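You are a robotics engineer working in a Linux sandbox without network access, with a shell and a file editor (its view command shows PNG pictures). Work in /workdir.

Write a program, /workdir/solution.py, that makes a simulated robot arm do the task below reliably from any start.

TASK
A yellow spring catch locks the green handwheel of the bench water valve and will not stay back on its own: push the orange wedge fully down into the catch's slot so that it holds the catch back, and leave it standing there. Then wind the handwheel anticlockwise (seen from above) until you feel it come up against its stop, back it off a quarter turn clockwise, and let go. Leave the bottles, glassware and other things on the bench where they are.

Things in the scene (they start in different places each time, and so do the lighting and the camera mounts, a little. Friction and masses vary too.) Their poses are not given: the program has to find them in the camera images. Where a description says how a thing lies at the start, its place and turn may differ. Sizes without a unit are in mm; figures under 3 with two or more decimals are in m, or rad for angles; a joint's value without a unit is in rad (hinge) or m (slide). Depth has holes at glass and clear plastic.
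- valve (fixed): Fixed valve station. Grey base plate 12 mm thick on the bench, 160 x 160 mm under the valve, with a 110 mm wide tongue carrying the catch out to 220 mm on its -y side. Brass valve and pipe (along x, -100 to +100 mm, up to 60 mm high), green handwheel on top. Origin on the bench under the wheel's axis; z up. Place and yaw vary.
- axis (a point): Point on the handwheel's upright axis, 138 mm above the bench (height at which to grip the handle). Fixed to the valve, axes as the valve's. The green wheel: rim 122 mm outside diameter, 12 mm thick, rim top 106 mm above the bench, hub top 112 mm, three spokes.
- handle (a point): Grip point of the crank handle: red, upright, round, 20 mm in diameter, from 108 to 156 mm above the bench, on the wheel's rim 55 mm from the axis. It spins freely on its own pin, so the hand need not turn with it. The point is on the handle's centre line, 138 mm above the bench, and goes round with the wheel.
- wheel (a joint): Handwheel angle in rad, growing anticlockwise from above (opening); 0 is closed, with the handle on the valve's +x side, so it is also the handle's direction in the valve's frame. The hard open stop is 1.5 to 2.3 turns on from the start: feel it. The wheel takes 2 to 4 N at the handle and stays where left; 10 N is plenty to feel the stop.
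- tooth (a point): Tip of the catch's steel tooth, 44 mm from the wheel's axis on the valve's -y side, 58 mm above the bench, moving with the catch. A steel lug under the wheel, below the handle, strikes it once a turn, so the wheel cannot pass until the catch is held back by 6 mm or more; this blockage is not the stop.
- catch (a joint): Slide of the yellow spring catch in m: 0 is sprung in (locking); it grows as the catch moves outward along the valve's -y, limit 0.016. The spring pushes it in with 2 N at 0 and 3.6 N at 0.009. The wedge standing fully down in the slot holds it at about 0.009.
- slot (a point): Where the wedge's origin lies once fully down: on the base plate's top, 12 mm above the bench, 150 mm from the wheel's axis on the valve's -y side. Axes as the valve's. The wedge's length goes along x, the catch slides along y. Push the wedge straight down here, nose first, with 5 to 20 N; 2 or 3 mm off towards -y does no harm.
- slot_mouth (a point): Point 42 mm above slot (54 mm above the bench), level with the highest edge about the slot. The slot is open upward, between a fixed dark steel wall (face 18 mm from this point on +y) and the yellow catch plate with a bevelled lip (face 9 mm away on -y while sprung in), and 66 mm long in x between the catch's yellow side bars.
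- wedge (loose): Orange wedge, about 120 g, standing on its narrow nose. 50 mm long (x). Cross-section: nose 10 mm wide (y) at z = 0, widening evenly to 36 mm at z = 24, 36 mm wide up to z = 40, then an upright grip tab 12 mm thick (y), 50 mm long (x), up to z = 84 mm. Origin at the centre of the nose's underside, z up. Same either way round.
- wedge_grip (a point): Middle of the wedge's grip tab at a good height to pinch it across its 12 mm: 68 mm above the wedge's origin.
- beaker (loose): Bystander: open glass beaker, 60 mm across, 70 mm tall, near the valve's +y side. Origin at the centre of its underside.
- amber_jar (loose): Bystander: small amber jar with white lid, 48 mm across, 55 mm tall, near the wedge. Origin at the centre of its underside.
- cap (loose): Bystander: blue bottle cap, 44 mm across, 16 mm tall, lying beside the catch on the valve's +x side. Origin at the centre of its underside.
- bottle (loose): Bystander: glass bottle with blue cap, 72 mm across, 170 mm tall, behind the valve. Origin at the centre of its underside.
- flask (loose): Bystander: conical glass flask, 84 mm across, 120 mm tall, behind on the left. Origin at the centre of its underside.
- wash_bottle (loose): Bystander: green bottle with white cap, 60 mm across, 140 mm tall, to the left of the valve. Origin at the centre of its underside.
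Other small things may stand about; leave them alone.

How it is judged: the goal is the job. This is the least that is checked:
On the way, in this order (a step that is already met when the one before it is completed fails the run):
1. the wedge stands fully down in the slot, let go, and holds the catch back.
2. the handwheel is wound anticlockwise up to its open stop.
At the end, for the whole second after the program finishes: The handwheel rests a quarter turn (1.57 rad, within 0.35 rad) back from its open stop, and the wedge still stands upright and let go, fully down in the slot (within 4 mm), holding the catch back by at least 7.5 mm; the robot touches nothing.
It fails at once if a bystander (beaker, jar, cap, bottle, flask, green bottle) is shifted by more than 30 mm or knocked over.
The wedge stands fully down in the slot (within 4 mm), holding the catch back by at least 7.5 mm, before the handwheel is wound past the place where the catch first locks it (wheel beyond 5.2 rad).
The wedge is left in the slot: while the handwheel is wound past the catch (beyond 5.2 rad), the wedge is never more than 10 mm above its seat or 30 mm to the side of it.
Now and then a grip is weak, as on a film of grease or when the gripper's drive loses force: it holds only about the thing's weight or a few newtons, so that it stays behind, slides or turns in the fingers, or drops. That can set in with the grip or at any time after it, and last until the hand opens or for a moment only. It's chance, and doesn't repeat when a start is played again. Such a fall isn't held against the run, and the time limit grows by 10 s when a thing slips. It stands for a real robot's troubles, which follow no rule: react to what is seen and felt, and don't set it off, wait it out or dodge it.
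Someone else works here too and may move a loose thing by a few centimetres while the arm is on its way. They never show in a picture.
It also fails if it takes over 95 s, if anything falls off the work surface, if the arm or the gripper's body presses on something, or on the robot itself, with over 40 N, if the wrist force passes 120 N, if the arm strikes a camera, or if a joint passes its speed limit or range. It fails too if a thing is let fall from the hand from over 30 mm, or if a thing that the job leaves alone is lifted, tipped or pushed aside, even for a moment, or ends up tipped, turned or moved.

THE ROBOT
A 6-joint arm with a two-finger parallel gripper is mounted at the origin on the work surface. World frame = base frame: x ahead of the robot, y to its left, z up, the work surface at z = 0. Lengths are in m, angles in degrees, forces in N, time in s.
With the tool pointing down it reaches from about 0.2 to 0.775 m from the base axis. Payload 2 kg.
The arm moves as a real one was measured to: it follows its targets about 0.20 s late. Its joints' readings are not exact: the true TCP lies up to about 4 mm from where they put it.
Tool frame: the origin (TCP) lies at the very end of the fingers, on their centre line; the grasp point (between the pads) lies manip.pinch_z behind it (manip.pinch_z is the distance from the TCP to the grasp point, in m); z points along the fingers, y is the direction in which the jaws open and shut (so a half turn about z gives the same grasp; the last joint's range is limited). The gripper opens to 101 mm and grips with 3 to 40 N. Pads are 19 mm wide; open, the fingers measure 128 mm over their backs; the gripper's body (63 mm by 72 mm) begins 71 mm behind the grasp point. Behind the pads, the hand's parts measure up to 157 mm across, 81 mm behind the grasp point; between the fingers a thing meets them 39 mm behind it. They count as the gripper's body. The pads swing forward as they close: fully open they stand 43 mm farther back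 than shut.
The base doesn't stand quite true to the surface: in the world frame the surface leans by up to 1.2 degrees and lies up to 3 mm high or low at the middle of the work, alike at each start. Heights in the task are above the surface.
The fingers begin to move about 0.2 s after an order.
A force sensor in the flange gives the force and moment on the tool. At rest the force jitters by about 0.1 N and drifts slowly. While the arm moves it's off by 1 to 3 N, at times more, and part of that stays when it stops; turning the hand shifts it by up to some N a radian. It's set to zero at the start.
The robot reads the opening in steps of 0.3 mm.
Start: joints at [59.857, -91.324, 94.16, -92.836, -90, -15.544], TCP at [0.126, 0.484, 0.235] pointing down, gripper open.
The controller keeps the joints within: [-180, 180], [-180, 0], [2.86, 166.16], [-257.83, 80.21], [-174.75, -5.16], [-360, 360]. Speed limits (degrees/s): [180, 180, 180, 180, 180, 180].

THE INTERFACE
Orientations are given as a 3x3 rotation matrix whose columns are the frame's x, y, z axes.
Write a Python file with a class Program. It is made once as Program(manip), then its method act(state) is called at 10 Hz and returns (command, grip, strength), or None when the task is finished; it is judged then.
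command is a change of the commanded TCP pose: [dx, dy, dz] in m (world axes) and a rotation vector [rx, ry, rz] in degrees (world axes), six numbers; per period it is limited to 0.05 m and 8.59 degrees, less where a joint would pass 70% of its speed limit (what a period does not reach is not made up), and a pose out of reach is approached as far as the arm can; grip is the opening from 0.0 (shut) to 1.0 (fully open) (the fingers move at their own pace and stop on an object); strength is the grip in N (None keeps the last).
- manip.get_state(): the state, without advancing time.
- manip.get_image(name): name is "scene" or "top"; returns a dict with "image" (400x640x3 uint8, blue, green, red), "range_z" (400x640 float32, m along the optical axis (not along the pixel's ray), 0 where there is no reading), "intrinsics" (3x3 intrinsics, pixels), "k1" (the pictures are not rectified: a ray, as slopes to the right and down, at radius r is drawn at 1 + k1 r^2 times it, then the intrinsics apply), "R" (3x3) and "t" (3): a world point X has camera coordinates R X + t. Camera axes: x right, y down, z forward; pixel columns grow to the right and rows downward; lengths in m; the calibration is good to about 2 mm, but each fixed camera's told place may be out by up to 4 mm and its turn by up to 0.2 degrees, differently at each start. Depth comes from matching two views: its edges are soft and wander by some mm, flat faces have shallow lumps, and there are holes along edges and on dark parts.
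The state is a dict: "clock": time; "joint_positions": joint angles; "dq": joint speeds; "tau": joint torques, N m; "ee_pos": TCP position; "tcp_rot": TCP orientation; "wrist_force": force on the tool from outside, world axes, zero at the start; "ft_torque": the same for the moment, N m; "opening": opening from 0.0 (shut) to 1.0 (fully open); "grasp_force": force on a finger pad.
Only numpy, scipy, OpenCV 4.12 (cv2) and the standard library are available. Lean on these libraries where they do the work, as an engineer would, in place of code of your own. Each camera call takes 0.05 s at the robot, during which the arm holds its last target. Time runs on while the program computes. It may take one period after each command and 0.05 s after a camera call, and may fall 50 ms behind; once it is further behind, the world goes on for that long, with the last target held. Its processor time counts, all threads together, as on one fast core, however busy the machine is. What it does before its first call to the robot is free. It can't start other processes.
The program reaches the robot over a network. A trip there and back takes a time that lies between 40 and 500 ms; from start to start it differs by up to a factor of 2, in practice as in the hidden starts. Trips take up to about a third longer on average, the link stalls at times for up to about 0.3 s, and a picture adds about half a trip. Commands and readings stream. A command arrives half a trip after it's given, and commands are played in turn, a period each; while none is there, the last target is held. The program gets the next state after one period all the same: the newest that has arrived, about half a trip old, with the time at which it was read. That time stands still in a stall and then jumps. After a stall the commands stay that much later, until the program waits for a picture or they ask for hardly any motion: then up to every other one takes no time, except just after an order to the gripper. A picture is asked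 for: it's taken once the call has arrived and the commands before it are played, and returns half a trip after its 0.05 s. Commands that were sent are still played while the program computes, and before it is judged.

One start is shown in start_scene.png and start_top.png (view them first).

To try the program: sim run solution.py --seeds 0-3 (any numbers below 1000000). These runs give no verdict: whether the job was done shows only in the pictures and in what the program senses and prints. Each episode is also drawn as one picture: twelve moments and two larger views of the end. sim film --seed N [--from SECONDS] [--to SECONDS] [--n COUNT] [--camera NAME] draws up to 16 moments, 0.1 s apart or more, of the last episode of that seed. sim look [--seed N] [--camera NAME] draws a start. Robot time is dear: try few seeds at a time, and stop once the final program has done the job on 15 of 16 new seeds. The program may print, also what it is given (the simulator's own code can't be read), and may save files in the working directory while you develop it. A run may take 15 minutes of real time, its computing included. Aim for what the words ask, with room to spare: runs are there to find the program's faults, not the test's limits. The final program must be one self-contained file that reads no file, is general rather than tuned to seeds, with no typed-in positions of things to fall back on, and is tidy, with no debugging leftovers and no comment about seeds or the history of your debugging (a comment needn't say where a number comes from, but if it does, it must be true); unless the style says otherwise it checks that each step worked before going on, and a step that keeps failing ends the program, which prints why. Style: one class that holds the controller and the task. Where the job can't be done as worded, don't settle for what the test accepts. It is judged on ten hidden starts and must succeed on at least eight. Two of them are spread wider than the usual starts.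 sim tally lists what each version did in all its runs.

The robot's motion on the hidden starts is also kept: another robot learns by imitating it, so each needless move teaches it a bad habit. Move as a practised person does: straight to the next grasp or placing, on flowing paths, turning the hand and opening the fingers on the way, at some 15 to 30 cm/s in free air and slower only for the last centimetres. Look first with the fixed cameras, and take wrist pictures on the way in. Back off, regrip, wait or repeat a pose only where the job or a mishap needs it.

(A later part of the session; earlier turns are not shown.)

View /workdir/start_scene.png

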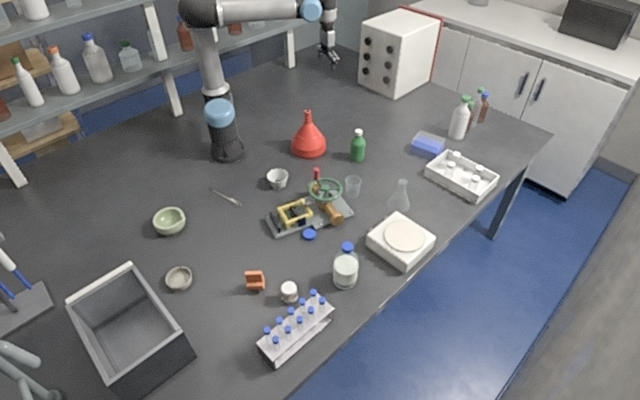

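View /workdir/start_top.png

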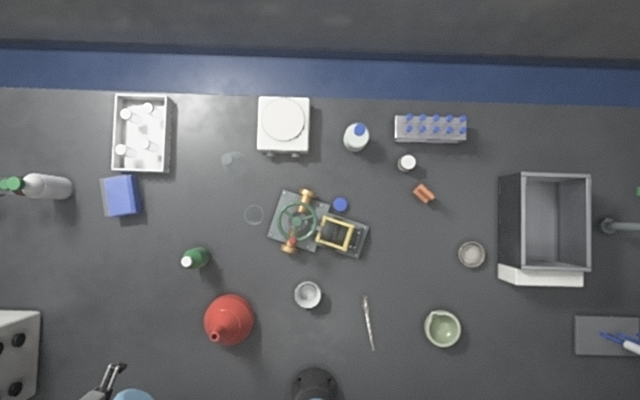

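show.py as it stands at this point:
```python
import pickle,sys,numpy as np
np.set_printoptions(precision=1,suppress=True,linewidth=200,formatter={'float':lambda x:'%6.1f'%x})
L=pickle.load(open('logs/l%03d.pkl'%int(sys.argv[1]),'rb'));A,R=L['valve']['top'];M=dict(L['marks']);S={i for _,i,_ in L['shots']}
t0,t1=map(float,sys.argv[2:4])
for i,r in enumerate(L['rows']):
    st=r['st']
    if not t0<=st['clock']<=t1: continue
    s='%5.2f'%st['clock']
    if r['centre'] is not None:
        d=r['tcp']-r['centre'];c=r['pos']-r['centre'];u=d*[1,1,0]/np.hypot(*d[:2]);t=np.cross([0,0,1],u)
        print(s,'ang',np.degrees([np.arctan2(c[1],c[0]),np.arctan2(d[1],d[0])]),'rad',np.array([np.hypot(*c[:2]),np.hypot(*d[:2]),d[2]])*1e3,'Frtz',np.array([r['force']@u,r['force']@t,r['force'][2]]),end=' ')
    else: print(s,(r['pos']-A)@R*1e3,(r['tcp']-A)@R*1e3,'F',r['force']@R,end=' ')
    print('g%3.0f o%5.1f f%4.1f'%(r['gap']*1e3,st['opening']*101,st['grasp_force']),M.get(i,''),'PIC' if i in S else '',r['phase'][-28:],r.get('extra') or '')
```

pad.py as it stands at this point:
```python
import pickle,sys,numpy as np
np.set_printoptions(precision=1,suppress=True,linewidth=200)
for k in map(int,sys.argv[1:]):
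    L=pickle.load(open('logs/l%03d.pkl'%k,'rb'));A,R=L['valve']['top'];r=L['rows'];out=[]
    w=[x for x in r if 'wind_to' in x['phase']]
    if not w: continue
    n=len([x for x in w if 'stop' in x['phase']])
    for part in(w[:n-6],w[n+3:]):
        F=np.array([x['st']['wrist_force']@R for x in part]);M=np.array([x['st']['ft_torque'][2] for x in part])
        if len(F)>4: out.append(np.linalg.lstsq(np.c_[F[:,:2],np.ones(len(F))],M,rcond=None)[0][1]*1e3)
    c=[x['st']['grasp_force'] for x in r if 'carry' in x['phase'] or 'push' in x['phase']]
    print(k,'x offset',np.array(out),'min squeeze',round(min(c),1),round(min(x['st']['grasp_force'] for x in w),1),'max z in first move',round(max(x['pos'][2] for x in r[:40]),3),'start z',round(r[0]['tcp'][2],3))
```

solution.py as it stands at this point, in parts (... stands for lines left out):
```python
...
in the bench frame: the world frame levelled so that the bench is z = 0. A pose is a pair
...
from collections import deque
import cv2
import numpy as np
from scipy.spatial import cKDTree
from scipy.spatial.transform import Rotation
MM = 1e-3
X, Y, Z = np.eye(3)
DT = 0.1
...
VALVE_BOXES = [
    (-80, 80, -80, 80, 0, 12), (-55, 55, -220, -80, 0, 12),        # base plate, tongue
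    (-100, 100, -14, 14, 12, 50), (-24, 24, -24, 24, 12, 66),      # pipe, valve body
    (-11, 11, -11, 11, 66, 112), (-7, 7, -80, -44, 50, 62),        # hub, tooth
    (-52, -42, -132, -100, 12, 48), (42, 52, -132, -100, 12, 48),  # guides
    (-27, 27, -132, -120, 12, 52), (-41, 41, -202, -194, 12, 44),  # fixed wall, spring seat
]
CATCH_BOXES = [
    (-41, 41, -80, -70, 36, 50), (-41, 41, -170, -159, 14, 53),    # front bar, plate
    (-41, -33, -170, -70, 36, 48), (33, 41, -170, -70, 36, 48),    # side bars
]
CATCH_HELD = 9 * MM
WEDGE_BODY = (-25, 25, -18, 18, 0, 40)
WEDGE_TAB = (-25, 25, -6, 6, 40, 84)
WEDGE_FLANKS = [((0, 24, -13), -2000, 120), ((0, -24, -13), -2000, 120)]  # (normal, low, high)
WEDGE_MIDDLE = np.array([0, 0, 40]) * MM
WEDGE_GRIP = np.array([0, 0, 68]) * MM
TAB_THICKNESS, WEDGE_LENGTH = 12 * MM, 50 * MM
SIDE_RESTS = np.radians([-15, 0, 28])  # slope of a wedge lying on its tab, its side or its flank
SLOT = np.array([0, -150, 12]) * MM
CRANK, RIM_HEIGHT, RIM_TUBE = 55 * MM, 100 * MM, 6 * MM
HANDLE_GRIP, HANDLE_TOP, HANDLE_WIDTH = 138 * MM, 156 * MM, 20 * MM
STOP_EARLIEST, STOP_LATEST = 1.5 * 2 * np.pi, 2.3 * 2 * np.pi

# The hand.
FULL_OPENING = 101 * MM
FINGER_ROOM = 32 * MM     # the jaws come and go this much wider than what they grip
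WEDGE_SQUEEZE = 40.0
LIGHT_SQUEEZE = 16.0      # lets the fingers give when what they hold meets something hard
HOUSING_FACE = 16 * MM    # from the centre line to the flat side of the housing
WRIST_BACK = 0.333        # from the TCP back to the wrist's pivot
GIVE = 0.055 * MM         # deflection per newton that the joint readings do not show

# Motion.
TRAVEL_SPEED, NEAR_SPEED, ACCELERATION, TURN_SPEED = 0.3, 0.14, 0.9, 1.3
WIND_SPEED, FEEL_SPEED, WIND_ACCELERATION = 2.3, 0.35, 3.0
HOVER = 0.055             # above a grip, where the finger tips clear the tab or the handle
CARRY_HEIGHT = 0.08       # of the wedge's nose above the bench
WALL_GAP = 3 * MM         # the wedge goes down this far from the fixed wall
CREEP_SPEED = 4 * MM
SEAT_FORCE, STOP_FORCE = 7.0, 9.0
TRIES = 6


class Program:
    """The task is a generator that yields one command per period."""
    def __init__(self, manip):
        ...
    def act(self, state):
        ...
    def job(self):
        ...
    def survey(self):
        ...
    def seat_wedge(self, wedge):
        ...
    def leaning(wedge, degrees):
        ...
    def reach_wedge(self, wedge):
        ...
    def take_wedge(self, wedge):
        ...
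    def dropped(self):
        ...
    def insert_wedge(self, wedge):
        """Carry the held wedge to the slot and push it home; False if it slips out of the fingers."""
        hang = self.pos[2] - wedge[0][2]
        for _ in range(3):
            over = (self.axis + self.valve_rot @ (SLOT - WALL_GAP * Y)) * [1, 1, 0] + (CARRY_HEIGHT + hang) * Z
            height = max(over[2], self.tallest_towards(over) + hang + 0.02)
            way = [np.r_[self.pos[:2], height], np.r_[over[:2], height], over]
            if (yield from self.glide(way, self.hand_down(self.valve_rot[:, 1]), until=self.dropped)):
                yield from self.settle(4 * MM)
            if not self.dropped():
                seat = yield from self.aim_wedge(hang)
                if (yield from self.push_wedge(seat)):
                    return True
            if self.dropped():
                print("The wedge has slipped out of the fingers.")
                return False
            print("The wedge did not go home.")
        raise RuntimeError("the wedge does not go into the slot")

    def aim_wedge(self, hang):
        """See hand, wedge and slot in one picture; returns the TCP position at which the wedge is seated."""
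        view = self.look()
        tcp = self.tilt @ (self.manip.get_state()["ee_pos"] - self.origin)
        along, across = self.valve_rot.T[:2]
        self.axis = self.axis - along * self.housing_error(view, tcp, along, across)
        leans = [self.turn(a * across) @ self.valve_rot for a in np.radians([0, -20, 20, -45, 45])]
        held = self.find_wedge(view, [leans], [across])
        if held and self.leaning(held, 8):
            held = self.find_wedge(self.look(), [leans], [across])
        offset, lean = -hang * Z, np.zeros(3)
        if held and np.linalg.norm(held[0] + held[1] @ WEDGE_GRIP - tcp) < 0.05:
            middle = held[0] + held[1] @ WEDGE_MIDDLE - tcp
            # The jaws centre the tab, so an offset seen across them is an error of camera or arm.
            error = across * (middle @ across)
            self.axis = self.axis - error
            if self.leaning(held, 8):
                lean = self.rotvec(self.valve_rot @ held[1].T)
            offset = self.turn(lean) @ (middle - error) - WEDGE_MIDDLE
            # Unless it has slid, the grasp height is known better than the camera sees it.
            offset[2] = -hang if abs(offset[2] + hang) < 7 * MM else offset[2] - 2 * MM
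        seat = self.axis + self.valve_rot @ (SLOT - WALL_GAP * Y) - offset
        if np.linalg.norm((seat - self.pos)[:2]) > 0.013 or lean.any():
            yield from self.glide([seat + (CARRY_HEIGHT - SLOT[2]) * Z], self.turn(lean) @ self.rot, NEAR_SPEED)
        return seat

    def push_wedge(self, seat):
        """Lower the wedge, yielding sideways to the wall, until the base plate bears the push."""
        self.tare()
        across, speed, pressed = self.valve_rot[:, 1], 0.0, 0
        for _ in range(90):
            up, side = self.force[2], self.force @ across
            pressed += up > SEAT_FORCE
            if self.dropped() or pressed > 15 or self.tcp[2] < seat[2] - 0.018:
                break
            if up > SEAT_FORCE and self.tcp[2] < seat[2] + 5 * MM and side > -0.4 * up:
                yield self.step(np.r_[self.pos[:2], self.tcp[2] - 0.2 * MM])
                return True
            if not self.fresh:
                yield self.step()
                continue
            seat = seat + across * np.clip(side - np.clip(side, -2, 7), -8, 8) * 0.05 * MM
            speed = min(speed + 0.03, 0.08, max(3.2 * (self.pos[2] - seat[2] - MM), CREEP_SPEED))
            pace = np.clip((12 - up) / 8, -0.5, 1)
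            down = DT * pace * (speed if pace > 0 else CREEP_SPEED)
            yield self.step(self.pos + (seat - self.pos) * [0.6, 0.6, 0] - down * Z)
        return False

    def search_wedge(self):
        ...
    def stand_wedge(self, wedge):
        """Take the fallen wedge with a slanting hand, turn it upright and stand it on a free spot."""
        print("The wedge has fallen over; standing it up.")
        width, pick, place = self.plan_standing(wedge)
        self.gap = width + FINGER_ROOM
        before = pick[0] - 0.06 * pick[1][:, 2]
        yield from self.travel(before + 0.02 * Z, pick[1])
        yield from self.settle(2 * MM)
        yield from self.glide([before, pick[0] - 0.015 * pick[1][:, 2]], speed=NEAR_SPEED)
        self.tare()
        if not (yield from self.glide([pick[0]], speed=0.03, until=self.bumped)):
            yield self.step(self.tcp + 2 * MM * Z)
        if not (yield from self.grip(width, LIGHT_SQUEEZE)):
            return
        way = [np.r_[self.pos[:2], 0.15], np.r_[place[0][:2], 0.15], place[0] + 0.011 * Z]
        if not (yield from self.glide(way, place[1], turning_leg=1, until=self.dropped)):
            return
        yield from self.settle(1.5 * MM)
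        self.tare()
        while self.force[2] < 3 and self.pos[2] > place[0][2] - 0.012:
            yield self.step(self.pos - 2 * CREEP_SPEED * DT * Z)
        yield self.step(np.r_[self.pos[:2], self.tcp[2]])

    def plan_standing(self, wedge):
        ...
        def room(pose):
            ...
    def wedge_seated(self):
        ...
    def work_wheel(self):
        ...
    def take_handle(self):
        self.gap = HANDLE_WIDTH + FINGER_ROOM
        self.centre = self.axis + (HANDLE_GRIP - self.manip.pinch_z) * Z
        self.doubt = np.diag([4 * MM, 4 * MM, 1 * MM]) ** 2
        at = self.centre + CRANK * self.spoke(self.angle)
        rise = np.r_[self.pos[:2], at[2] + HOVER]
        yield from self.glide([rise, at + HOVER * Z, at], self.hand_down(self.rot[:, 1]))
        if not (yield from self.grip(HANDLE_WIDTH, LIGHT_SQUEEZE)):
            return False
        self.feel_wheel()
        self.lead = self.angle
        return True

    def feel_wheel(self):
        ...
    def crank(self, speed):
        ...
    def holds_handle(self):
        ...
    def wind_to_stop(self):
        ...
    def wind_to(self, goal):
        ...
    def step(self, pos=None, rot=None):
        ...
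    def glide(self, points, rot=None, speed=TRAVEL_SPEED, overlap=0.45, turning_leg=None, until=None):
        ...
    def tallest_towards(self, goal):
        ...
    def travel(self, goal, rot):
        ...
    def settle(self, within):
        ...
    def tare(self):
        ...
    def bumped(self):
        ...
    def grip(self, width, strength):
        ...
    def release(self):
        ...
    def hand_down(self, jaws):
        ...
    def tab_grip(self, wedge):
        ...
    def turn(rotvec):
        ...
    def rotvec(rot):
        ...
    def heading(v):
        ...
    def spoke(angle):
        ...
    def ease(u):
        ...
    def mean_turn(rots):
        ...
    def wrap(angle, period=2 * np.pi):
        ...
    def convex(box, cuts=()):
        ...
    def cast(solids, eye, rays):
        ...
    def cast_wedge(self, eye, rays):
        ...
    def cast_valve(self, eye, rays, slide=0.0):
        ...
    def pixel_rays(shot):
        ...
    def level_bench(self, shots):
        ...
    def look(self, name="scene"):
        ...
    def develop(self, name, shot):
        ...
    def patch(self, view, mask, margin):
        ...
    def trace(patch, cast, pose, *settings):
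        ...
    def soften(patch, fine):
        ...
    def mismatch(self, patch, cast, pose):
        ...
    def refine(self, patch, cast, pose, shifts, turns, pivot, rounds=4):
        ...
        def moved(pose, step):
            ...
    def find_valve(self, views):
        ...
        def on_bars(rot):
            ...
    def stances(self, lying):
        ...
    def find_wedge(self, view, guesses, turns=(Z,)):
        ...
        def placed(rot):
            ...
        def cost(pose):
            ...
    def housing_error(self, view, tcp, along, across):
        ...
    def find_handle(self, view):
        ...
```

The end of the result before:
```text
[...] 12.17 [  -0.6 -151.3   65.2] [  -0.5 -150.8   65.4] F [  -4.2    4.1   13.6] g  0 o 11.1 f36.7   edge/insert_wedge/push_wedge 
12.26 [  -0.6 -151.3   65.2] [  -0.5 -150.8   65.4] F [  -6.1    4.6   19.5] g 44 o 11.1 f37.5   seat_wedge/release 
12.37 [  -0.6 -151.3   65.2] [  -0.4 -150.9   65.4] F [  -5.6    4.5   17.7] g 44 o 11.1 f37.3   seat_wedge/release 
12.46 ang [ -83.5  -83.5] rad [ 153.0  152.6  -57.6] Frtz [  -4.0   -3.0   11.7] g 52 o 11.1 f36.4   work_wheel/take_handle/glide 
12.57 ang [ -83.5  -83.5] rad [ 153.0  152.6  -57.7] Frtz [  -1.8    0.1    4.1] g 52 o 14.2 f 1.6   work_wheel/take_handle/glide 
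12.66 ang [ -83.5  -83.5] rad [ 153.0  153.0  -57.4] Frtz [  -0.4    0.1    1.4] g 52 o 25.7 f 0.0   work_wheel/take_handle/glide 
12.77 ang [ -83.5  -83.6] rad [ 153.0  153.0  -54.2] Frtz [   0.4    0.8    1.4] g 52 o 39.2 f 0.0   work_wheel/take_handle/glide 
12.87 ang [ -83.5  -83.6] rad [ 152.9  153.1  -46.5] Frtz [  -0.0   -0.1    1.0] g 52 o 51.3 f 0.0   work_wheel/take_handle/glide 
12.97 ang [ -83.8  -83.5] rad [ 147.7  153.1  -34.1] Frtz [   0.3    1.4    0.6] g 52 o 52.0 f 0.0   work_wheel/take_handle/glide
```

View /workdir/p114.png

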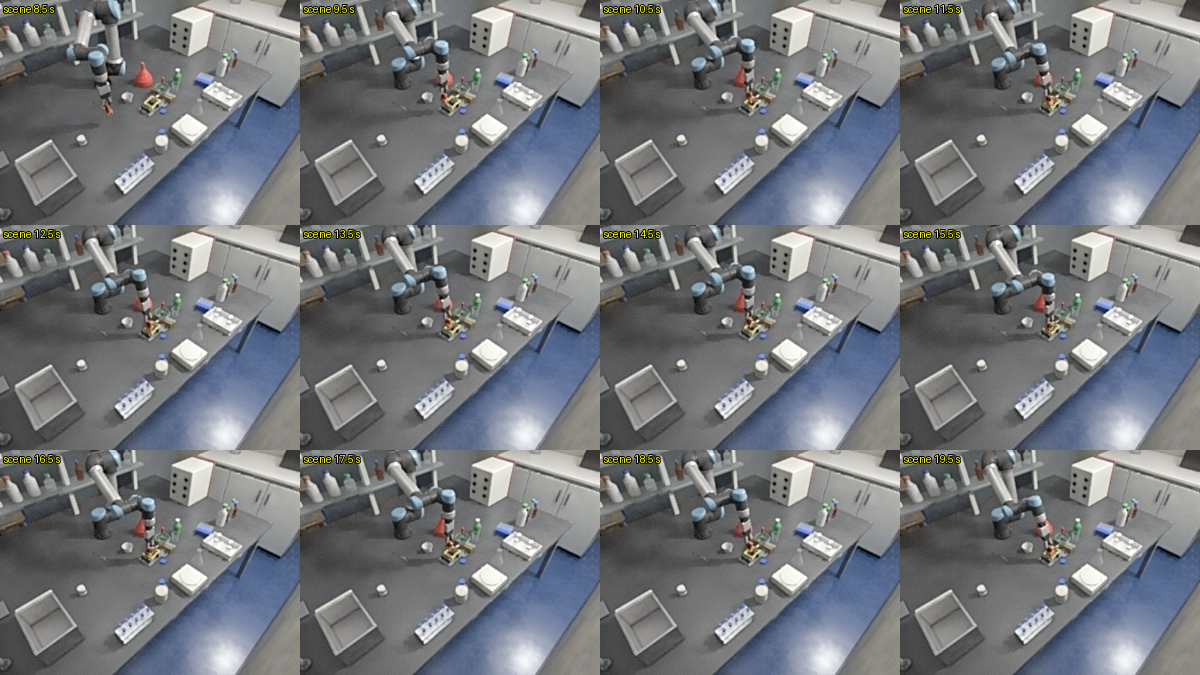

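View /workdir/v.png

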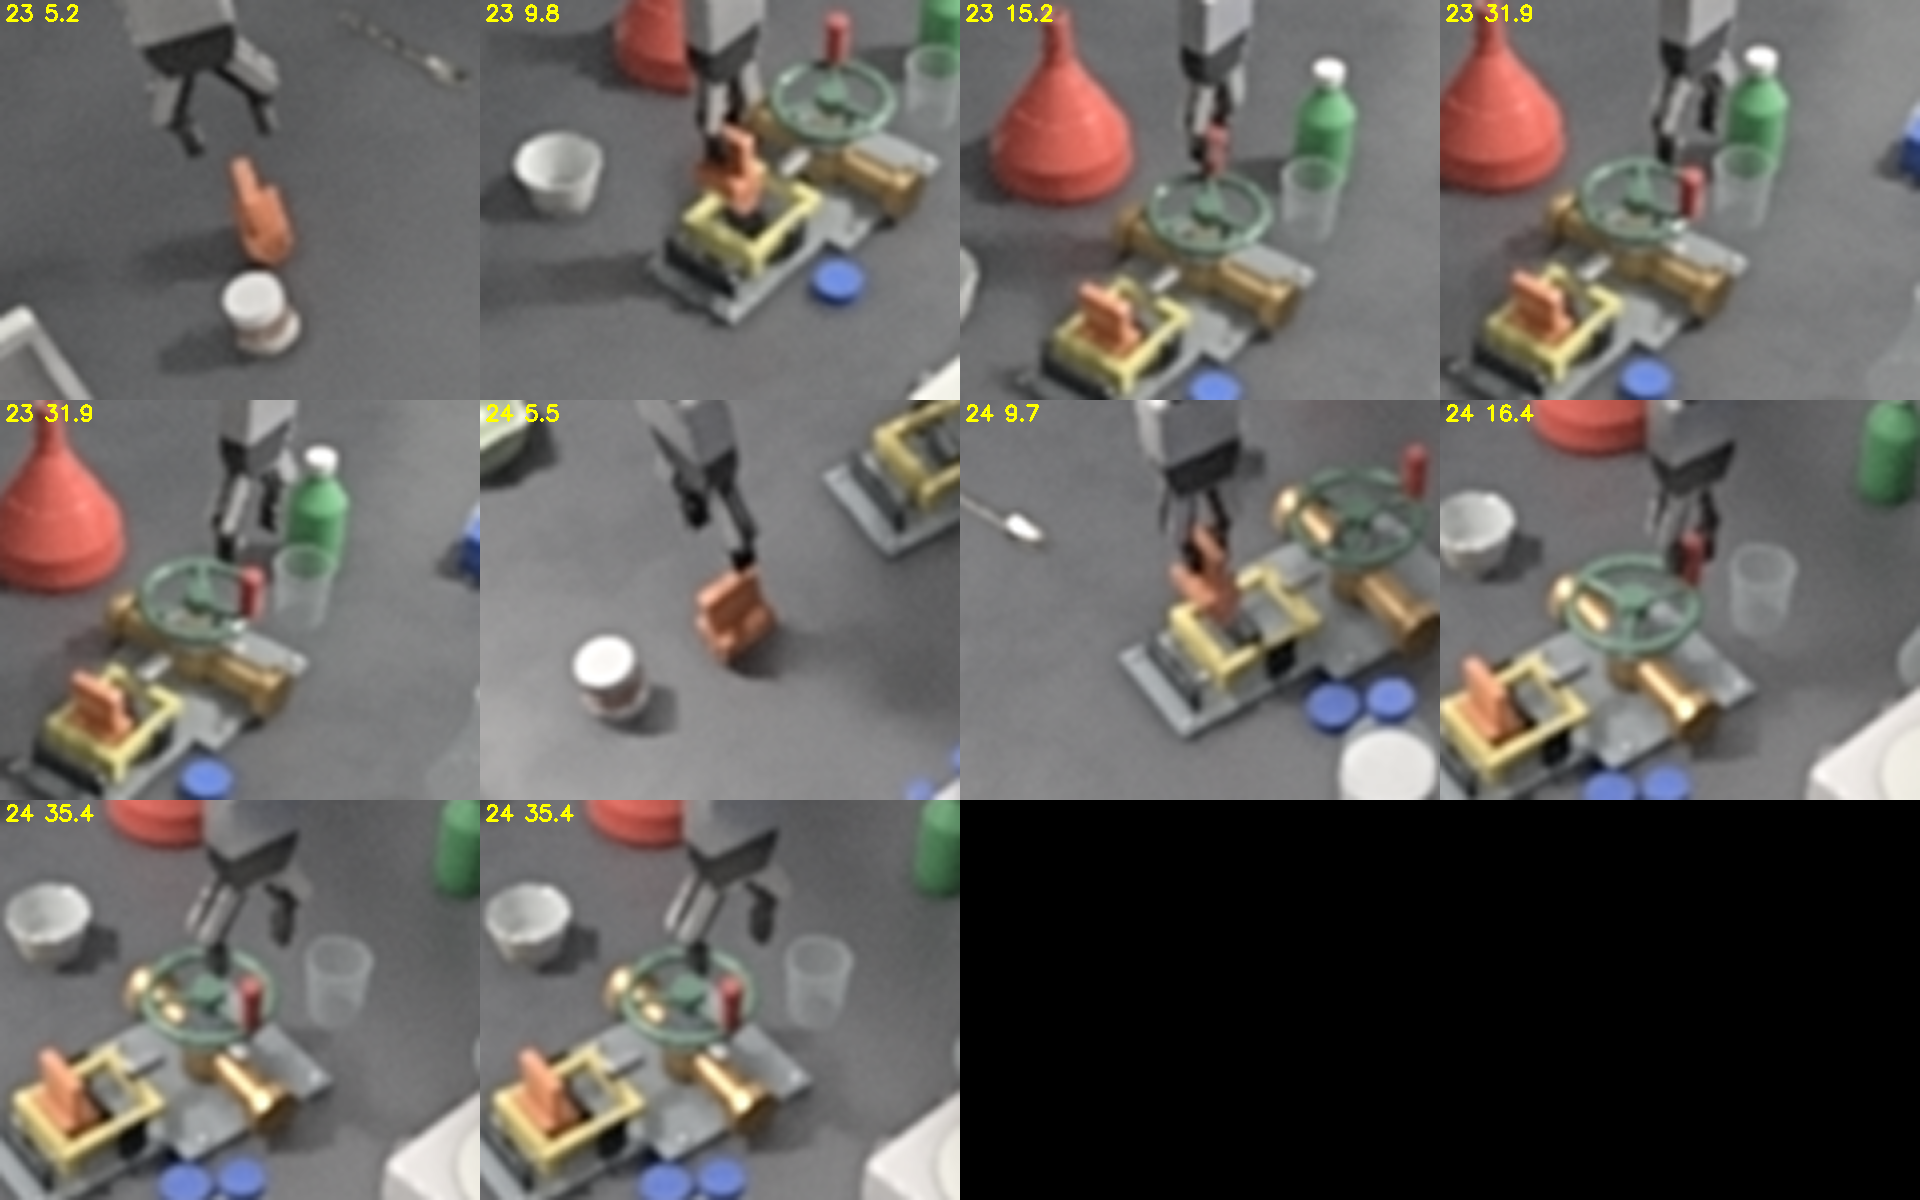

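```bash
cd /workdir; cp solution.py v1.py; python3 - <<'E'
p=open('sol_dbg.py').read()
def sub(a,b):
    global p
    assert p.count(a)==1,(p.count(a),a); p=p.replace(a,b)
sub('''WEDGE_SQUEEZE = 40.0
LIGHT_SQUEEZE = 16.0      # lets the fingers give when what they hold meets something hard''','''WEDGE_SQUEEZE = 20.0      # both are light, so that the fingers give when what they hold
HANDLE_SQUEEZE = 16.0     # meets something hard''')
sub('HANDLE_WIDTH, LIGHT_SQUEEZE','HANDLE_WIDTH, HANDLE_SQUEEZE');sub('width, LIGHT_SQUEEZE','width, WEDGE_SQUEEZE')
sub('''WALL_GAP = 3 * MM         # the wedge goes down this far from the fixed wall
CREEP_SPEED = 4 * MM''','''WALL_GAP = 3 * MM         # the wedge is seated this far from the fixed wall
NOSE_SHIFT = 4.5 * MM     # its nose enters this much nearer the wall, so as not to snag on the catch's lip
SLOT_SPEED, CREEP_SPEED = 35 * MM, 4 * MM''')
sub('''            over = (self.axis + self.valve_rot @ (SLOT - WALL_GAP * Y)) * [1, 1, 0] + (CARRY_HEIGHT + hang) * Z
''','''            over = self.axis + self.valve_rot @ (SLOT + (NOSE_SHIFT - WALL_GAP) * Y)
            over[2] = CARRY_HEIGHT + hang
''')
p=p.replace('self.leaning(held, 8)','self.leaning(held, 10)')
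sub('''        if np.linalg.norm((seat - self.pos)[:2]) > 0.013 or lean.any():
            yield from self.glide([seat + (CARRY_HEIGHT - SLOT[2]) * Z], self.turn(lean) @ self.rot, NEAR_SPEED)''','''        entry = seat + NOSE_SHIFT * across + (CARRY_HEIGHT - SLOT[2]) * Z
        if np.linalg.norm((entry - self.pos)[:2]) > 0.013 or lean.any():
            yield from self.glide([entry], self.turn(lean) @ self.rot, NEAR_SPEED)''')
sub('''            speed = min(speed + 0.03, 0.08, max(3.2 * (self.pos[2] - seat[2] - MM), CREEP_SPEED))
''','''            left = self.pos[2] - seat[2]
            line = seat + across * np.interp(left, [0.025, 0.036], [0, NOSE_SHIFT])
            allowed = np.interp(left, [0.002, 0.012, 0.042, 0.06], [CREEP_SPEED, SLOT_SPEED, SLOT_SPEED, 0.09])
            speed = min(speed + 0.03, allowed)
''')
sub('(seat - self.pos) * [0.6','(line - self.pos) * [0.6')
sub('for _ in range(90)','for _ in range(100)')
open('sol_dbg.py','w').write(p)
E
grep -v '#DBG' sol_dbg.py > solution.py; cat sol_dbg.py harness.py > dev.py; sim run dev.py --seeds 109,114,0,10 | grep -v drawn
cat > push.py <<'E'
import pickle,sys,numpy as np
np.set_printoptions(precision=0,suppress=True,linewidth=250)
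for k in map(int,sys.argv[1:]):
    L=pickle.load(open('logs/l%03d.pkl'%k,'rb'));A,R=L['valve']['top'];r=L['rows'];i=[j for j,x in enumerate(r) if 'push' in x['phase']];w=r[i[0]+6:i[-1]+4]
    print(k,'z ',np.array([x['tcp'][2]*1e3 for x in w]).round().astype(int));print('   Fy',np.array([x['force']@R[:,1] for x in w]).round().astype(int));print('   Fz',np.array([x['force'][2] for x in w]).round().astype(int))
E
python3 push.py 25 26 27 28; python3 pad.py 25 26 27 28
```

```text
seed 109: ran (36.33 s, 0.18 s of it while the program computed)
  peaks (forces smoothed over 0.04 s; joint_speed as a share of its limit): {'wrist_N': 31.0, 'joint_speed': 0.31}
  printed:
    /workdir/logs/l025.pkl
    face 198 0.020292602
    held [ -2.5095   0.7135 -20.3088] 4.501259313286083
    push [0.0703 0.6001 1.1333] [-2.7936  5.3111  9.5333]
    seated [-0.0769  2.9713 -3.6339] [ 1.8422 -5.9683 56.9543]
    stop 2.0462428548220766 28.008096649284873 [  1.2111   1.0053 123.7068]
    final 1.527962766392509 -0.0018243892095773091
    seated [ 1.276   1.012  -1.2048] [-1.6018 -3.9567 57.1365]
    Done: the wedge holds the catch and the wheel is a quarter turn off its stop.
seed 114: ran (33.01 s, 0.15 s of it while the program computed)
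  peaks (forces smoothed over 0.04 s; joint_speed as a share of its limit): {'wrist_N': 31.03, 'joint_speed': 0.57}
  printed:
    /workdir/logs/l028.pkl
    face 130 0.014234059
    held [  1.0676   3.116  -17.5062] -0.8103914649505053
    push [-0.1609  0.5954  4.571 ] [-3.6788  4.4149 16.0465]
    seated [ 2.3017  1.6928 -4.9418] [-2.4676 -4.2167 57.0871]
    stop 1.9151003813689296 26.39695119487243 [  0.5594   1.5473 124.0663]
    final 1.5587404440065686 0.20263608997940136
    seated [-0.4043  2.4246 -3.7929] [ 1.7325 -4.1732 57.1173]
    Done: the wedge holds the catch and the wheel is a quarter turn off its stop.
seed 0: ran (27.62 s, 0.33 s of it while the program computed)
  peaks (forces smoothed over 0.04 s; joint_speed as a share of its limit): {'wrist_N': 30.55, 'joint_speed': 0.34}
  printed:
    /workdir/logs/l027.pkl
    face 195 0.017906865
    held [ 0.6391  1.895  -9.3857] 3.4788825540944295
    push [ 0.2963  0.3962 -0.8252] [-3.0141  3.5805 11.8404]
    seated [-0.9317 -0.599  -1.649 ] [ 4.6203 -2.4535 57.0565]
    stop 1.603367916816073 27.277194669122522 [  2.5751  -2.7108 123.9664]
    final 1.6232473320850813 -0.2867759528112142
    seated [-1.0961 -0.9592 -2.9172] [ 4.2105 -0.9471 57.133 ]
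    Done: the wedge holds the catch and the wheel is a quarter turn off its stop.
seed 10: ran (36.0 s, 0.17 s of it while the program computed)
  peaks (forces smoothed over 0.04 s; joint_speed as a share of its limit): {'wrist_N': 31.16, 'joint_speed': 0.47}
  printed:
    /workdir/logs/l026.pkl
    face 224 0.020908583
    held [ -8.635    5.3724 -12.4488] -1.4484511740043593
    push [0.226  0.5665 2.4029] [-0.2625  5.0712  7.8591]
    seated [ 1.5708  0.7155 -3.1969] [ 0.2625 -0.3513 57.2941]
    stop 2.0484422701270177 27.911817809848856 [  2.6209   1.0451 123.8187]
    final 1.5980519433942604 -0.18229745302138756
    seated [ 1.2654  2.4029 -1.3773] [ 1.9908  0.5441 57.2586]
    Done: the wedge holds the catch and the wheel is a quarter turn off its stop.
4 run
25 z  [117 115 112 111 111 102 101  99  95  93  88  85  83  80  78  78  77  76  76  75  75  75  75]
   Fy [1 1 1 1 1 3 3 4 4 4 5 4 5 5 5 5 5 4 5 5 6 6 6]
   Fz [ 0  0  0  0  0  3  3  3  3  4  4  0  1  2  1  1  2  1  2 10 15 20 17]
26 z  [114 109 104 101  97  94  90  86  83  81  81  73  72  71  70  69  68  67  67  67  67]
   Fy [ 0  0 -1 -1  0  2  3  4  4  4  4  4  4  4  4  4  4  5  6  6  5]
   Fz [ 1  0  0  1  1  4  3  4  4  5  5  2  1  2  2  2  2  8 12 15 12]
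27 z  [114 109 105 102  99  95  91  88  84  81  78  74  72  70  69  68  67  67  66  66  65  65  65  64  64  64  64  64]
   Fy [ 0 -1 -1  0  0  1  1  2  2  4  3  3  3  3  3  3  3  3  3  4  4  4  3  3  4  3  3  3]
   Fz [-1  0  0  1  0 -1  0  3  3  3  4  2  2  1  1  1  1  1  1  1  1  1  1  5 12 19 22 14]
28 z  [113 108 104 100  97  93  90  86  83  79  76  74  71  70  69  69  70]
   Fy [-1  0  1  0  2  3  3  5  4  4  3  3  3  4  6  5  5]
   Fz [ 0  0  1  0  3  3  4  5  5  2  2  2  2 16 30 30 16]
25 x offset [-1.2  1.5] min squeeze 19.0 15.8 max z in first move 0.222 start z 0.222
26 x offset [-3.6  2. ] min squeeze 22.0 16.0 max z in first move 0.224 start z 0.224
27 x offset [-3.6 -1.7] min squeeze 22.3 15.2 max z in first move 0.219 start z 0.218
28 x offset [-0.6  1.7] min squeeze 21.6 15.3 max z in first move 0.22 start z 0.22
```

```bash
cd /workdir; for k in 25 28 26; do python3 show.py $k 5.8 10 | cut -c1-112 | awk 'NR<=22 || NR%4==0'; echo; done
```

```text
 6.04 [  58.1 -355.0   97.1] [  58.1 -355.0  108.7] F [  -0.5    0.6    0.2] g 44 o 44.0 f 0.0   seat_wedge/take
 6.14 [  58.1 -355.0   86.4] [  58.1 -355.0  108.0] F [  -0.7    0.6    0.1] g 44 o 44.0 f 0.0   seat_wedge/take
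 6.23 [  58.1 -355.0   74.6] [  58.2 -355.0  106.0] F [  -0.2    0.9    0.1] g 44 o 44.0 f 0.0   seat_wedge/take
 6.34 [  58.1 -355.0   63.9] [  58.2 -355.1  100.8] F [  -0.7    0.9    0.3] g 44 o 44.0 f 0.0   seat_wedge/take
 6.44 [  58.1 -355.0   56.0] [  58.3 -355.2   93.2] F [   0.8    1.5   -0.0] g 44 o 44.0 f 0.0   seat_wedge/take
 6.54 [  58.1 -355.0   53.0] [  58.2 -355.1   83.4] F [   0.2    0.7    0.9] g 44 o 44.0 f 0.0   seat_wedge/take
 6.64 [  58.1 -355.0   53.0] [  58.2 -355.1   72.9] F [  -0.9    0.5    0.2] g  0 o 44.0 f 0.0   seat_wedge/take
 6.73 [  58.1 -355.0   53.0] [  58.2 -355.0   64.5] F [   0.0   -0.5    0.5] g  0 o 44.0 f 0.0   seat_wedge/take
 6.83 [  58.1 -355.0   53.0] [  58.0 -355.0   58.1] F [  -0.8    0.4   -0.3] g  0 o 44.0 f 0.0   seat_wedge/take
 6.93 [  58.1 -355.0   53.0] [  58.0 -355.0   54.9] F [   0.0    0.0   -0.1] g  0 o 44.0 f 0.0   seat_wedge/take
 7.03 [  58.1 -355.0   53.0] [  58.0 -355.0   53.7] F [   0.0    0.1    0.0] g  0 o 32.6 f 0.0   seat_wedge/take
 7.13 [  58.1 -355.0   53.0] [  58.1 -355.0   53.3] F [  -0.1    0.1    0.4] g  0 o 19.8 f 0.0   seat_wedge/take
 7.24 [  58.1 -355.0   53.0] [  58.1 -355.1   53.2] F [  -0.7   -0.1    2.2] g  0 o 11.4 f19.1   seat_wedge/take
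 7.33 [  58.1 -355.0   56.8] [  58.1 -355.1   53.2] F [  -0.7   -0.2    2.9] g  0 o 11.4 f19.3   eat_wedge/inser
 7.43 [  58.1 -355.0   66.6] [  58.1 -355.1   53.2] F [  -0.8   -0.1    3.4] g  0 o 11.4 f19.3   eat_wedge/inser
 7.54 [  58.1 -355.0   80.4] [  58.1 -355.1   53.3] F [   0.1    0.2   -1.5] g  0 o 11.4 f18.8   eat_wedge/inser
 7.64 [  58.1 -355.0   95.9] [  57.9 -354.9   55.1] F [  -0.9    0.2   -1.8] g  0 o 11.4 f18.8   eat_wedge/inser
 7.74 [  57.7 -353.6  111.1] [  57.9 -354.9   61.0] F [  -0.6    0.4   -2.6] g  0 o 11.4 f18.8   eat_wedge/inser
 7.81 [  56.3 -348.3  123.6] [  58.0 -354.9   67.3] F [  -0.5   -0.5   -2.6] g  0 o 11.4 f18.8   eat_wedge/inser
 7.94 [  53.9 -339.5  131.5] [  58.1 -354.9   84.2] F [  -0.0    0.6   -2.5] g  0 o 11.4 f18.5   eat_wedge/inser
 8.03 [  50.7 -327.7  133.0] [  58.1 -354.6   96.9] F [   0.2   -1.2   -1.6] g  0 o 11.4 f16.3   eat_wedge/inser
 8.13 [  46.9 -313.4  133.0] [  57.5 -352.8  108.1] F [  -0.9   -0.6   -3.2] g  0 o 11.1 f19.0   eat_wedge/inser
 8.33 [  37.8 -279.8  133.0] [  54.3 -340.6  126.4] F [   1.2   -1.0   -1.6] g  0 o 11.1 f19.0   eat_wedge/inser
 8.73 [  18.0 -206.6  133.0] [  39.4 -284.7  132.8] F [   0.9   -2.2   -2.9] g  0 o 11.1 f19.0   eat_wedge/inser
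 9.13 [   3.7 -153.7  133.0] [  20.0 -212.7  133.0] F [   1.8   -1.3   -1.9] g  0 o 11.1 f19.0   eat_wedge/inser
 9.53 [   1.5 -145.5  133.0] [   5.1 -158.5  132.9] F [   1.6   -1.7   -1.4] g  0 o 11.1 f19.0   at_wedge/insert

 5.83 [-213.2 -594.6   53.0] [-213.1 -594.8   82.4] F [  -1.6   -0.4   -0.4] g 44 o 44.0 f 0.0   seat_wedge/take
 5.94 [-213.2 -594.6   53.0] [-213.2 -594.7   71.2] F [  -0.6   -0.6   -0.4] g  0 o 44.0 f 0.0   seat_wedge/take
 6.05 [-213.2 -594.6   53.0] [-213.3 -594.6   62.2] F [   0.1    0.6    0.0] g  0 o 44.0 f 0.0   seat_wedge/take
 6.15 [-213.2 -594.6   53.0] [-213.2 -594.6   57.1] F [  -0.5    0.2   -0.6] g  0 o 44.0 f 0.0   seat_wedge/take
 6.25 [-213.2 -594.6   53.0] [-213.2 -594.5   54.6] F [   0.0    0.2   -0.9] g  0 o 43.7 f 0.0   seat_wedge/take
 6.35 [-213.2 -594.6   53.0] [-213.2 -594.6   53.6] F [   0.0    0.1   -0.2] g  0 o 31.5 f 0.0   seat_wedge/take
 6.44 [-213.2 -594.6   53.0] [-213.2 -594.6   53.2] F [   0.3    0.1    0.4] g  0 o 19.8 f 0.0   seat_wedge/take
 6.55 [-213.2 -594.6   53.0] [-213.2 -594.7   53.2] F [  -0.3   -0.3    3.2] g  0 o 11.4 f19.2   seat_wedge/take
 6.64 [-213.2 -594.6   57.1] [-213.2 -594.8   53.2] F [  -0.3    0.2    3.5] g  0 o 11.4 f19.3   eat_wedge/inser
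 6.75 [-213.2 -594.6   67.6] [-213.2 -594.7   53.2] F [  -0.6    0.2    3.8] g  0 o 11.4 f19.3   eat_wedge/inser
 6.84 [-213.2 -594.6   82.2] [-213.3 -594.7   53.3] F [  -0.4   -0.5   -1.0] g  0 o 11.4 f18.6   eat_wedge/inser
 6.95 [-213.2 -594.6   98.5] [-213.3 -594.4   55.3] F [  -0.4   -1.2   -2.0] g  0 o 11.4 f18.6   eat_wedge/inser
 7.05 [-212.3 -592.6  113.9] [-213.3 -594.4   61.7] F [  -0.2    0.1   -2.5] g  0 o 11.4 f18.6   eat_wedge/inser
 7.15 [-209.4 -586.6  126.1] [-213.2 -594.5   72.4] F [  -0.8   -0.5   -1.5] g  0 o 11.4 f18.6   eat_wedge/inser
 7.25 [-204.9 -577.0  132.5] [-213.1 -594.6   86.1] F [   0.6   -0.6   -1.3] g  0 o 11.4 f18.6   eat_wedge/inser
 7.34 [-198.7 -564.1  133.0] [-212.6 -593.7   99.6] F [   0.6    1.1   -2.0] g  0 o 11.4 f18.6   eat_wedge/inser
 7.45 [-191.2 -548.3  133.0] [-210.8 -590.1  114.3] F [   0.4   -0.3   -2.1] g  0 o 11.4 f18.6   eat_wedge/inser
 7.55 [-182.4 -529.8  133.0] [-207.5 -583.2  124.2] F [  -0.6   -0.2   -0.9] g  0 o 11.4 f18.6   eat_wedge/inser
 7.65 [-172.5 -509.1  133.0] [-202.7 -572.9  129.3] F [  -0.7   -0.5   -1.5] g  0 o 11.4 f18.5   eat_wedge/inser
 7.75 [-161.8 -486.5  133.0] [-196.3 -559.7  131.6] F [  -0.2   -0.5   -0.8] g  0 o 11.4 f18.5   eat_wedge/inser
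 7.85 [-150.3 -462.3  133.0] [-188.5 -543.5  132.4] F [  -0.2   -1.3   -1.6] g  0 o 11.4 f18.5   eat_wedge/inser
 7.95 [-138.2 -436.9  133.0] [-179.6 -525.0  132.8] F [  -0.2   -0.3   -1.5] g  0 o 11.4 f18.5   eat_wedge/inser
 8.14 [-112.9 -383.9  133.0] [-159.5 -483.5  133.0] F [   0.1   -1.6   -0.5] g  0 o 11.4 f13.6   eat_wedge/inser
 8.55 [ -62.7 -278.4  133.0] [-109.5 -379.7  133.0] F [   1.4   -0.2   -2.6] g  0 o 11.1 f21.6   eat_wedge/inser
 8.95 [ -21.7 -192.2  133.0] [ -60.2 -275.8  132.9] F [   0.0    1.0   -0.3] g  0 o 11.1 f21.6   eat_wedge/inser
 9.33 [  -0.4 -147.5  133.0] [ -22.1 -194.4  132.9] F [  -0.2    0.6   -0.9] g  0 o 11.1 f21.6   eat_wedge/inser
 9.74 [   0.6 -145.3  133.0] [  -1.6 -149.8  132.9] F [  -1.0   -0.3   -1.6] g  0 o 11.1 f21.6   at_wedge/insert

 5.88 [  81.4 -376.1   97.1] [  81.3 -376.0  111.1] F [   0.1    0.8   -1.3] g 44 o 44.0 f 0.0   seat_wedge/take
 5.97 [  81.4 -376.1   86.4] [  81.4 -376.1  109.1] F [   0.1    0.9   -0.4] g 44 o 44.0 f 0.0   seat_wedge/take
 6.08 [  81.4 -376.1   74.6] [  81.5 -376.2  105.7] F [  -0.2    0.5   -0.4] g 44 o 44.0 f 0.0   seat_wedge/take
 6.17 [  81.4 -376.1   63.9] [  81.6 -376.2  100.5] F [   0.1   -0.4   -0.1] g 44 o 44.0 f 0.0   seat_wedge/take
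 6.28 [  81.4 -376.1   56.0] [  81.6 -376.2   91.7] F [   0.6   -0.7   -0.8] g 44 o 44.0 f 0.0   seat_wedge/take
 6.39 [  81.4 -376.1   53.0] [  81.6 -376.2   81.3] F [  -0.0    0.1   -0.5] g 44 o 44.0 f 0.0   seat_wedge/take
 6.49 [  81.4 -376.1   53.0] [  81.6 -376.2   71.1] F [  -0.2    0.0   -0.7] g  0 o 44.0 f 0.0   seat_wedge/take
 6.58 [  81.4 -376.1   53.0] [  81.4 -376.2   63.1] F [  -0.3    0.7   -0.6] g  0 o 44.0 f 0.0   seat_wedge/take
 6.68 [  81.4 -376.1   53.0] [  81.4 -376.1   57.3] F [   0.7   -0.3   -0.6] g  0 o 44.0 f 0.0   seat_wedge/take
 6.78 [  81.4 -376.1   53.0] [  81.4 -376.1   54.7] F [   0.0    0.0    0.1] g  0 o 43.0 f 0.0   seat_wedge/take
 6.89 [  81.4 -376.1   53.0] [  81.4 -376.2   53.6] F [   0.2    0.3    0.1] g  0 o 29.5 f 0.0   seat_wedge/take
 6.94 [  81.4 -376.1   53.0] [  81.4 -376.1   53.3] F [   0.1    0.0    0.0] g  0 o 23.2 f 0.0   seat_wedge/take
 7.08 [  81.4 -376.1   53.0] [  81.5 -376.1   53.2] F [  -0.6   -0.0    0.9] g  0 o 11.4 f18.2   seat_wedge/take
 7.17 [  81.4 -376.1   56.8] [  81.5 -376.2   53.2] F [  -0.6    0.3    2.2] g  0 o 11.4 f18.4   eat_wedge/inser
 7.28 [  81.4 -376.1   66.8] [  81.5 -376.2   53.2] F [  -0.6    0.3    2.3] g  0 o 11.4 f18.4   eat_wedge/inser
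 7.38 [  81.4 -376.1   80.8] [  81.4 -376.1   53.4] F [  -0.1    0.2   -1.7] g  0 o 11.4 f17.8   eat_wedge/inser
 7.48 [  81.4 -376.1   96.4] [  81.3 -376.0   55.5] F [   0.1    0.4   -2.1] g  0 o 11.4 f17.8   eat_wedge/inser
 7.59 [  80.8 -374.3  111.6] [  81.2 -376.0   62.5] F [  -0.6    0.6   -2.0] g  0 o 11.4 f17.8   eat_wedge/inser
 7.67 [  78.4 -367.6  124.1] [  81.3 -376.1   70.4] F [   0.9   -0.3   -2.0] g  0 o 11.4 f17.8   eat_wedge/inser
 7.79 [  74.6 -356.7  131.7] [  81.4 -375.9   86.9] F [  -0.2    0.1   -2.0] g  0 o 11.4 f17.8   eat_wedge/inser
 7.88 [  69.6 -342.3  133.0] [  81.1 -374.8  100.1] F [  -0.7   -1.4   -1.1] g  0 o 11.4 f17.8   eat_wedge/inser
 7.98 [  63.5 -325.1  133.0] [  79.6 -370.6  113.4] F [   0.5   -2.1   -1.0] g  0 o 11.4 f17.8   eat_wedge/inser
 8.18 [  49.4 -285.1  133.0] [  73.2 -352.1  128.8] F [  -0.2   -0.1   -0.8] g  0 o 11.4 f17.8   eat_wedge/inser
 8.58 [  19.9 -201.5  133.0] [  47.7 -278.8  133.0] F [  -0.4   -0.4   -0.7] g  0 o 11.4 f17.8   eat_wedge/inser
 8.97 [   1.9 -150.1  133.0] [  19.7 -199.3  133.1] F [   0.6    1.5   -1.4] g  0 o 11.4 f17.8   eat_wedge/inser
 9.38 [   0.9 -147.5  133.0] [   2.6 -151.9  133.0] F [   1.3    0.5   -1.4] g  0 o 11.8 f12.0   at_wedge/insert
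 9.96 [   4.6 -152.7  109.3] [   2.2 -149.3  130.8] F [  -0.1    0.0    1.4] g  0 o 11.4 f22.0   edge/insert_wed
```

```bash
cd /workdir; cat > dip.py <<'E'
import pickle,sys,numpy as np
np.set_printoptions(precision=0,suppress=True,linewidth=250)
for k in map(int,sys.argv[1:]):
    L=pickle.load(open('logs/l%03d.pkl'%k,'rb'));r=L['rows']
    print(k,*[int(round(x['st']['grasp_force'])) for x in r if 'insert' in x['phase'] or 'carry' in x['phase'] or 'push' in x['phase']][:60])
E
python3 dip.py 20 21 22 23 24 25 26 27 28; sim tally
```

```text
20 36 36 36 36 36 36 36 36 36 36 36 36 36 36 36 36 36 36 36 36 36 36 36 36 36 36 36 36 36 36 36 36 36 36 36 36 36 36 36 36 36 36 36 36 36 37
21 36 36 36 36 36 36 36 36 36 36 36 36 36 36 36 36 36 36 36 36 36 36 36 36 36 36 36 36 36 36 36 37 36 36 36 36 36 36 36 36 36 36 37
22 34 34 34 34 34 34 34 34 34 34 34 34 34 34 34 34 34 34 34 34 2 3 3 3 3 3 3 5 4 4 5 5 5 5 5 5 5 4
23 35 35 34 34 34 34 34 34 34 34 34 34 34 34 34 34 34 34 34 34 34 34 34 34 34 34 34 34 34 34 34 34 34 34 34 34 34 34 34 35 35 35 35 35 35 35 35 35 35 35 35 35 36 37
24 36 36 36 36 36 36 36 36 36 36 36 36 36 36 36 36 36 36 36 36 36 36 36 36 36 36 36 36 36 36 36 36 36 36 36 37 37 37 37 36 37 37 37 37 37 37 37 37 37 37 37 37 37 37 37 37 37 38
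25 19 19 19 19 19 19 18 16 19 19 19 19 19 19 19 19 19 19 19 19 19 19 19 19 19 19 19 19 19 19 19 19 19 19 19 19 19 19 19 20 20 19 19 19 19 19 19 19 19 20
26 18 18 18 18 18 18 18 18 18 18 18 18 18 18 18 18 18 18 18 18 18 18 12 22 22 22 22 22 22 22 22 22 22 22 22 22 22 23 23 23 22 22 22 22 22 22 23
27 23 23 22 22 22 22 22 22 22 22 22 22 22 22 22 22 22 22 22 22 22 22 22 22 22 22 22 22 22 22 22 22 22 23 23 23 23 23 23 23 23 23 23 23 23 23 23 23 23 23 24
28 19 19 19 19 19 19 19 19 19 19 19 19 19 19 19 14 22 22 22 22 22 22 22 22 22 22 22 22 22 22 22 22 22 22 22 22 22 22 22 22 22 22 22 22 22 22 22 22 22 22 22 24
version 1, probe.py: 10 runs, on seeds 0-9; peak wrist force 0 N, highest fall 0 mm, largest shift of a thing to be left alone 0 mm
version 2, dev.py: 1 runs, on seeds 0; peak wrist force 28 N, highest fall 0 mm, largest shift of a thing to be left alone 0 mm
version 3, dev.py: 2 runs, on seeds 0-1; peak wrist force 57 N, highest fall 0 mm, largest shift of a thing to be left alone 0 mm
version 4, dev.py: 12 runs, on seeds 0-11; peak wrist force 35 N, highest fall 0 mm, largest shift of a thing to be left alone 0 mm
version 5, dev.py: 2 runs, on seeds 1-2; peak wrist force 28 N, highest fall 32 mm, largest shift of a thing to be left alone 0 mm
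version 6, dev.py: 4 runs, on seeds 2-5; peak wrist force 34 N, highest fall 30 mm, largest shift of a thing to be left alone 0 mm
version 7, dev.py: 3 runs, on seeds 12-14; peak wrist force 32 N, highest fall 0 mm, largest shift of a thing to be left alone 0 mm
version 8, solution.py: 16 runs, on seeds 100-115; peak wrist force 120 N, highest fall 0 mm, largest shift of a thing to be left alone 0 mm
version 9, dev.py: 2 runs, on seeds 109,114; peak wrist force 103 N, highest fall 0 mm, largest shift of a thing to be left alone 0 mm
version 10, dev.py: 4 runs, on seeds 0,10,109,114; peak wrist force 31 N, highest fall 0 mm, largest shift of a thing to be left alone 0 mm
The program as it stands hasn't run.
```

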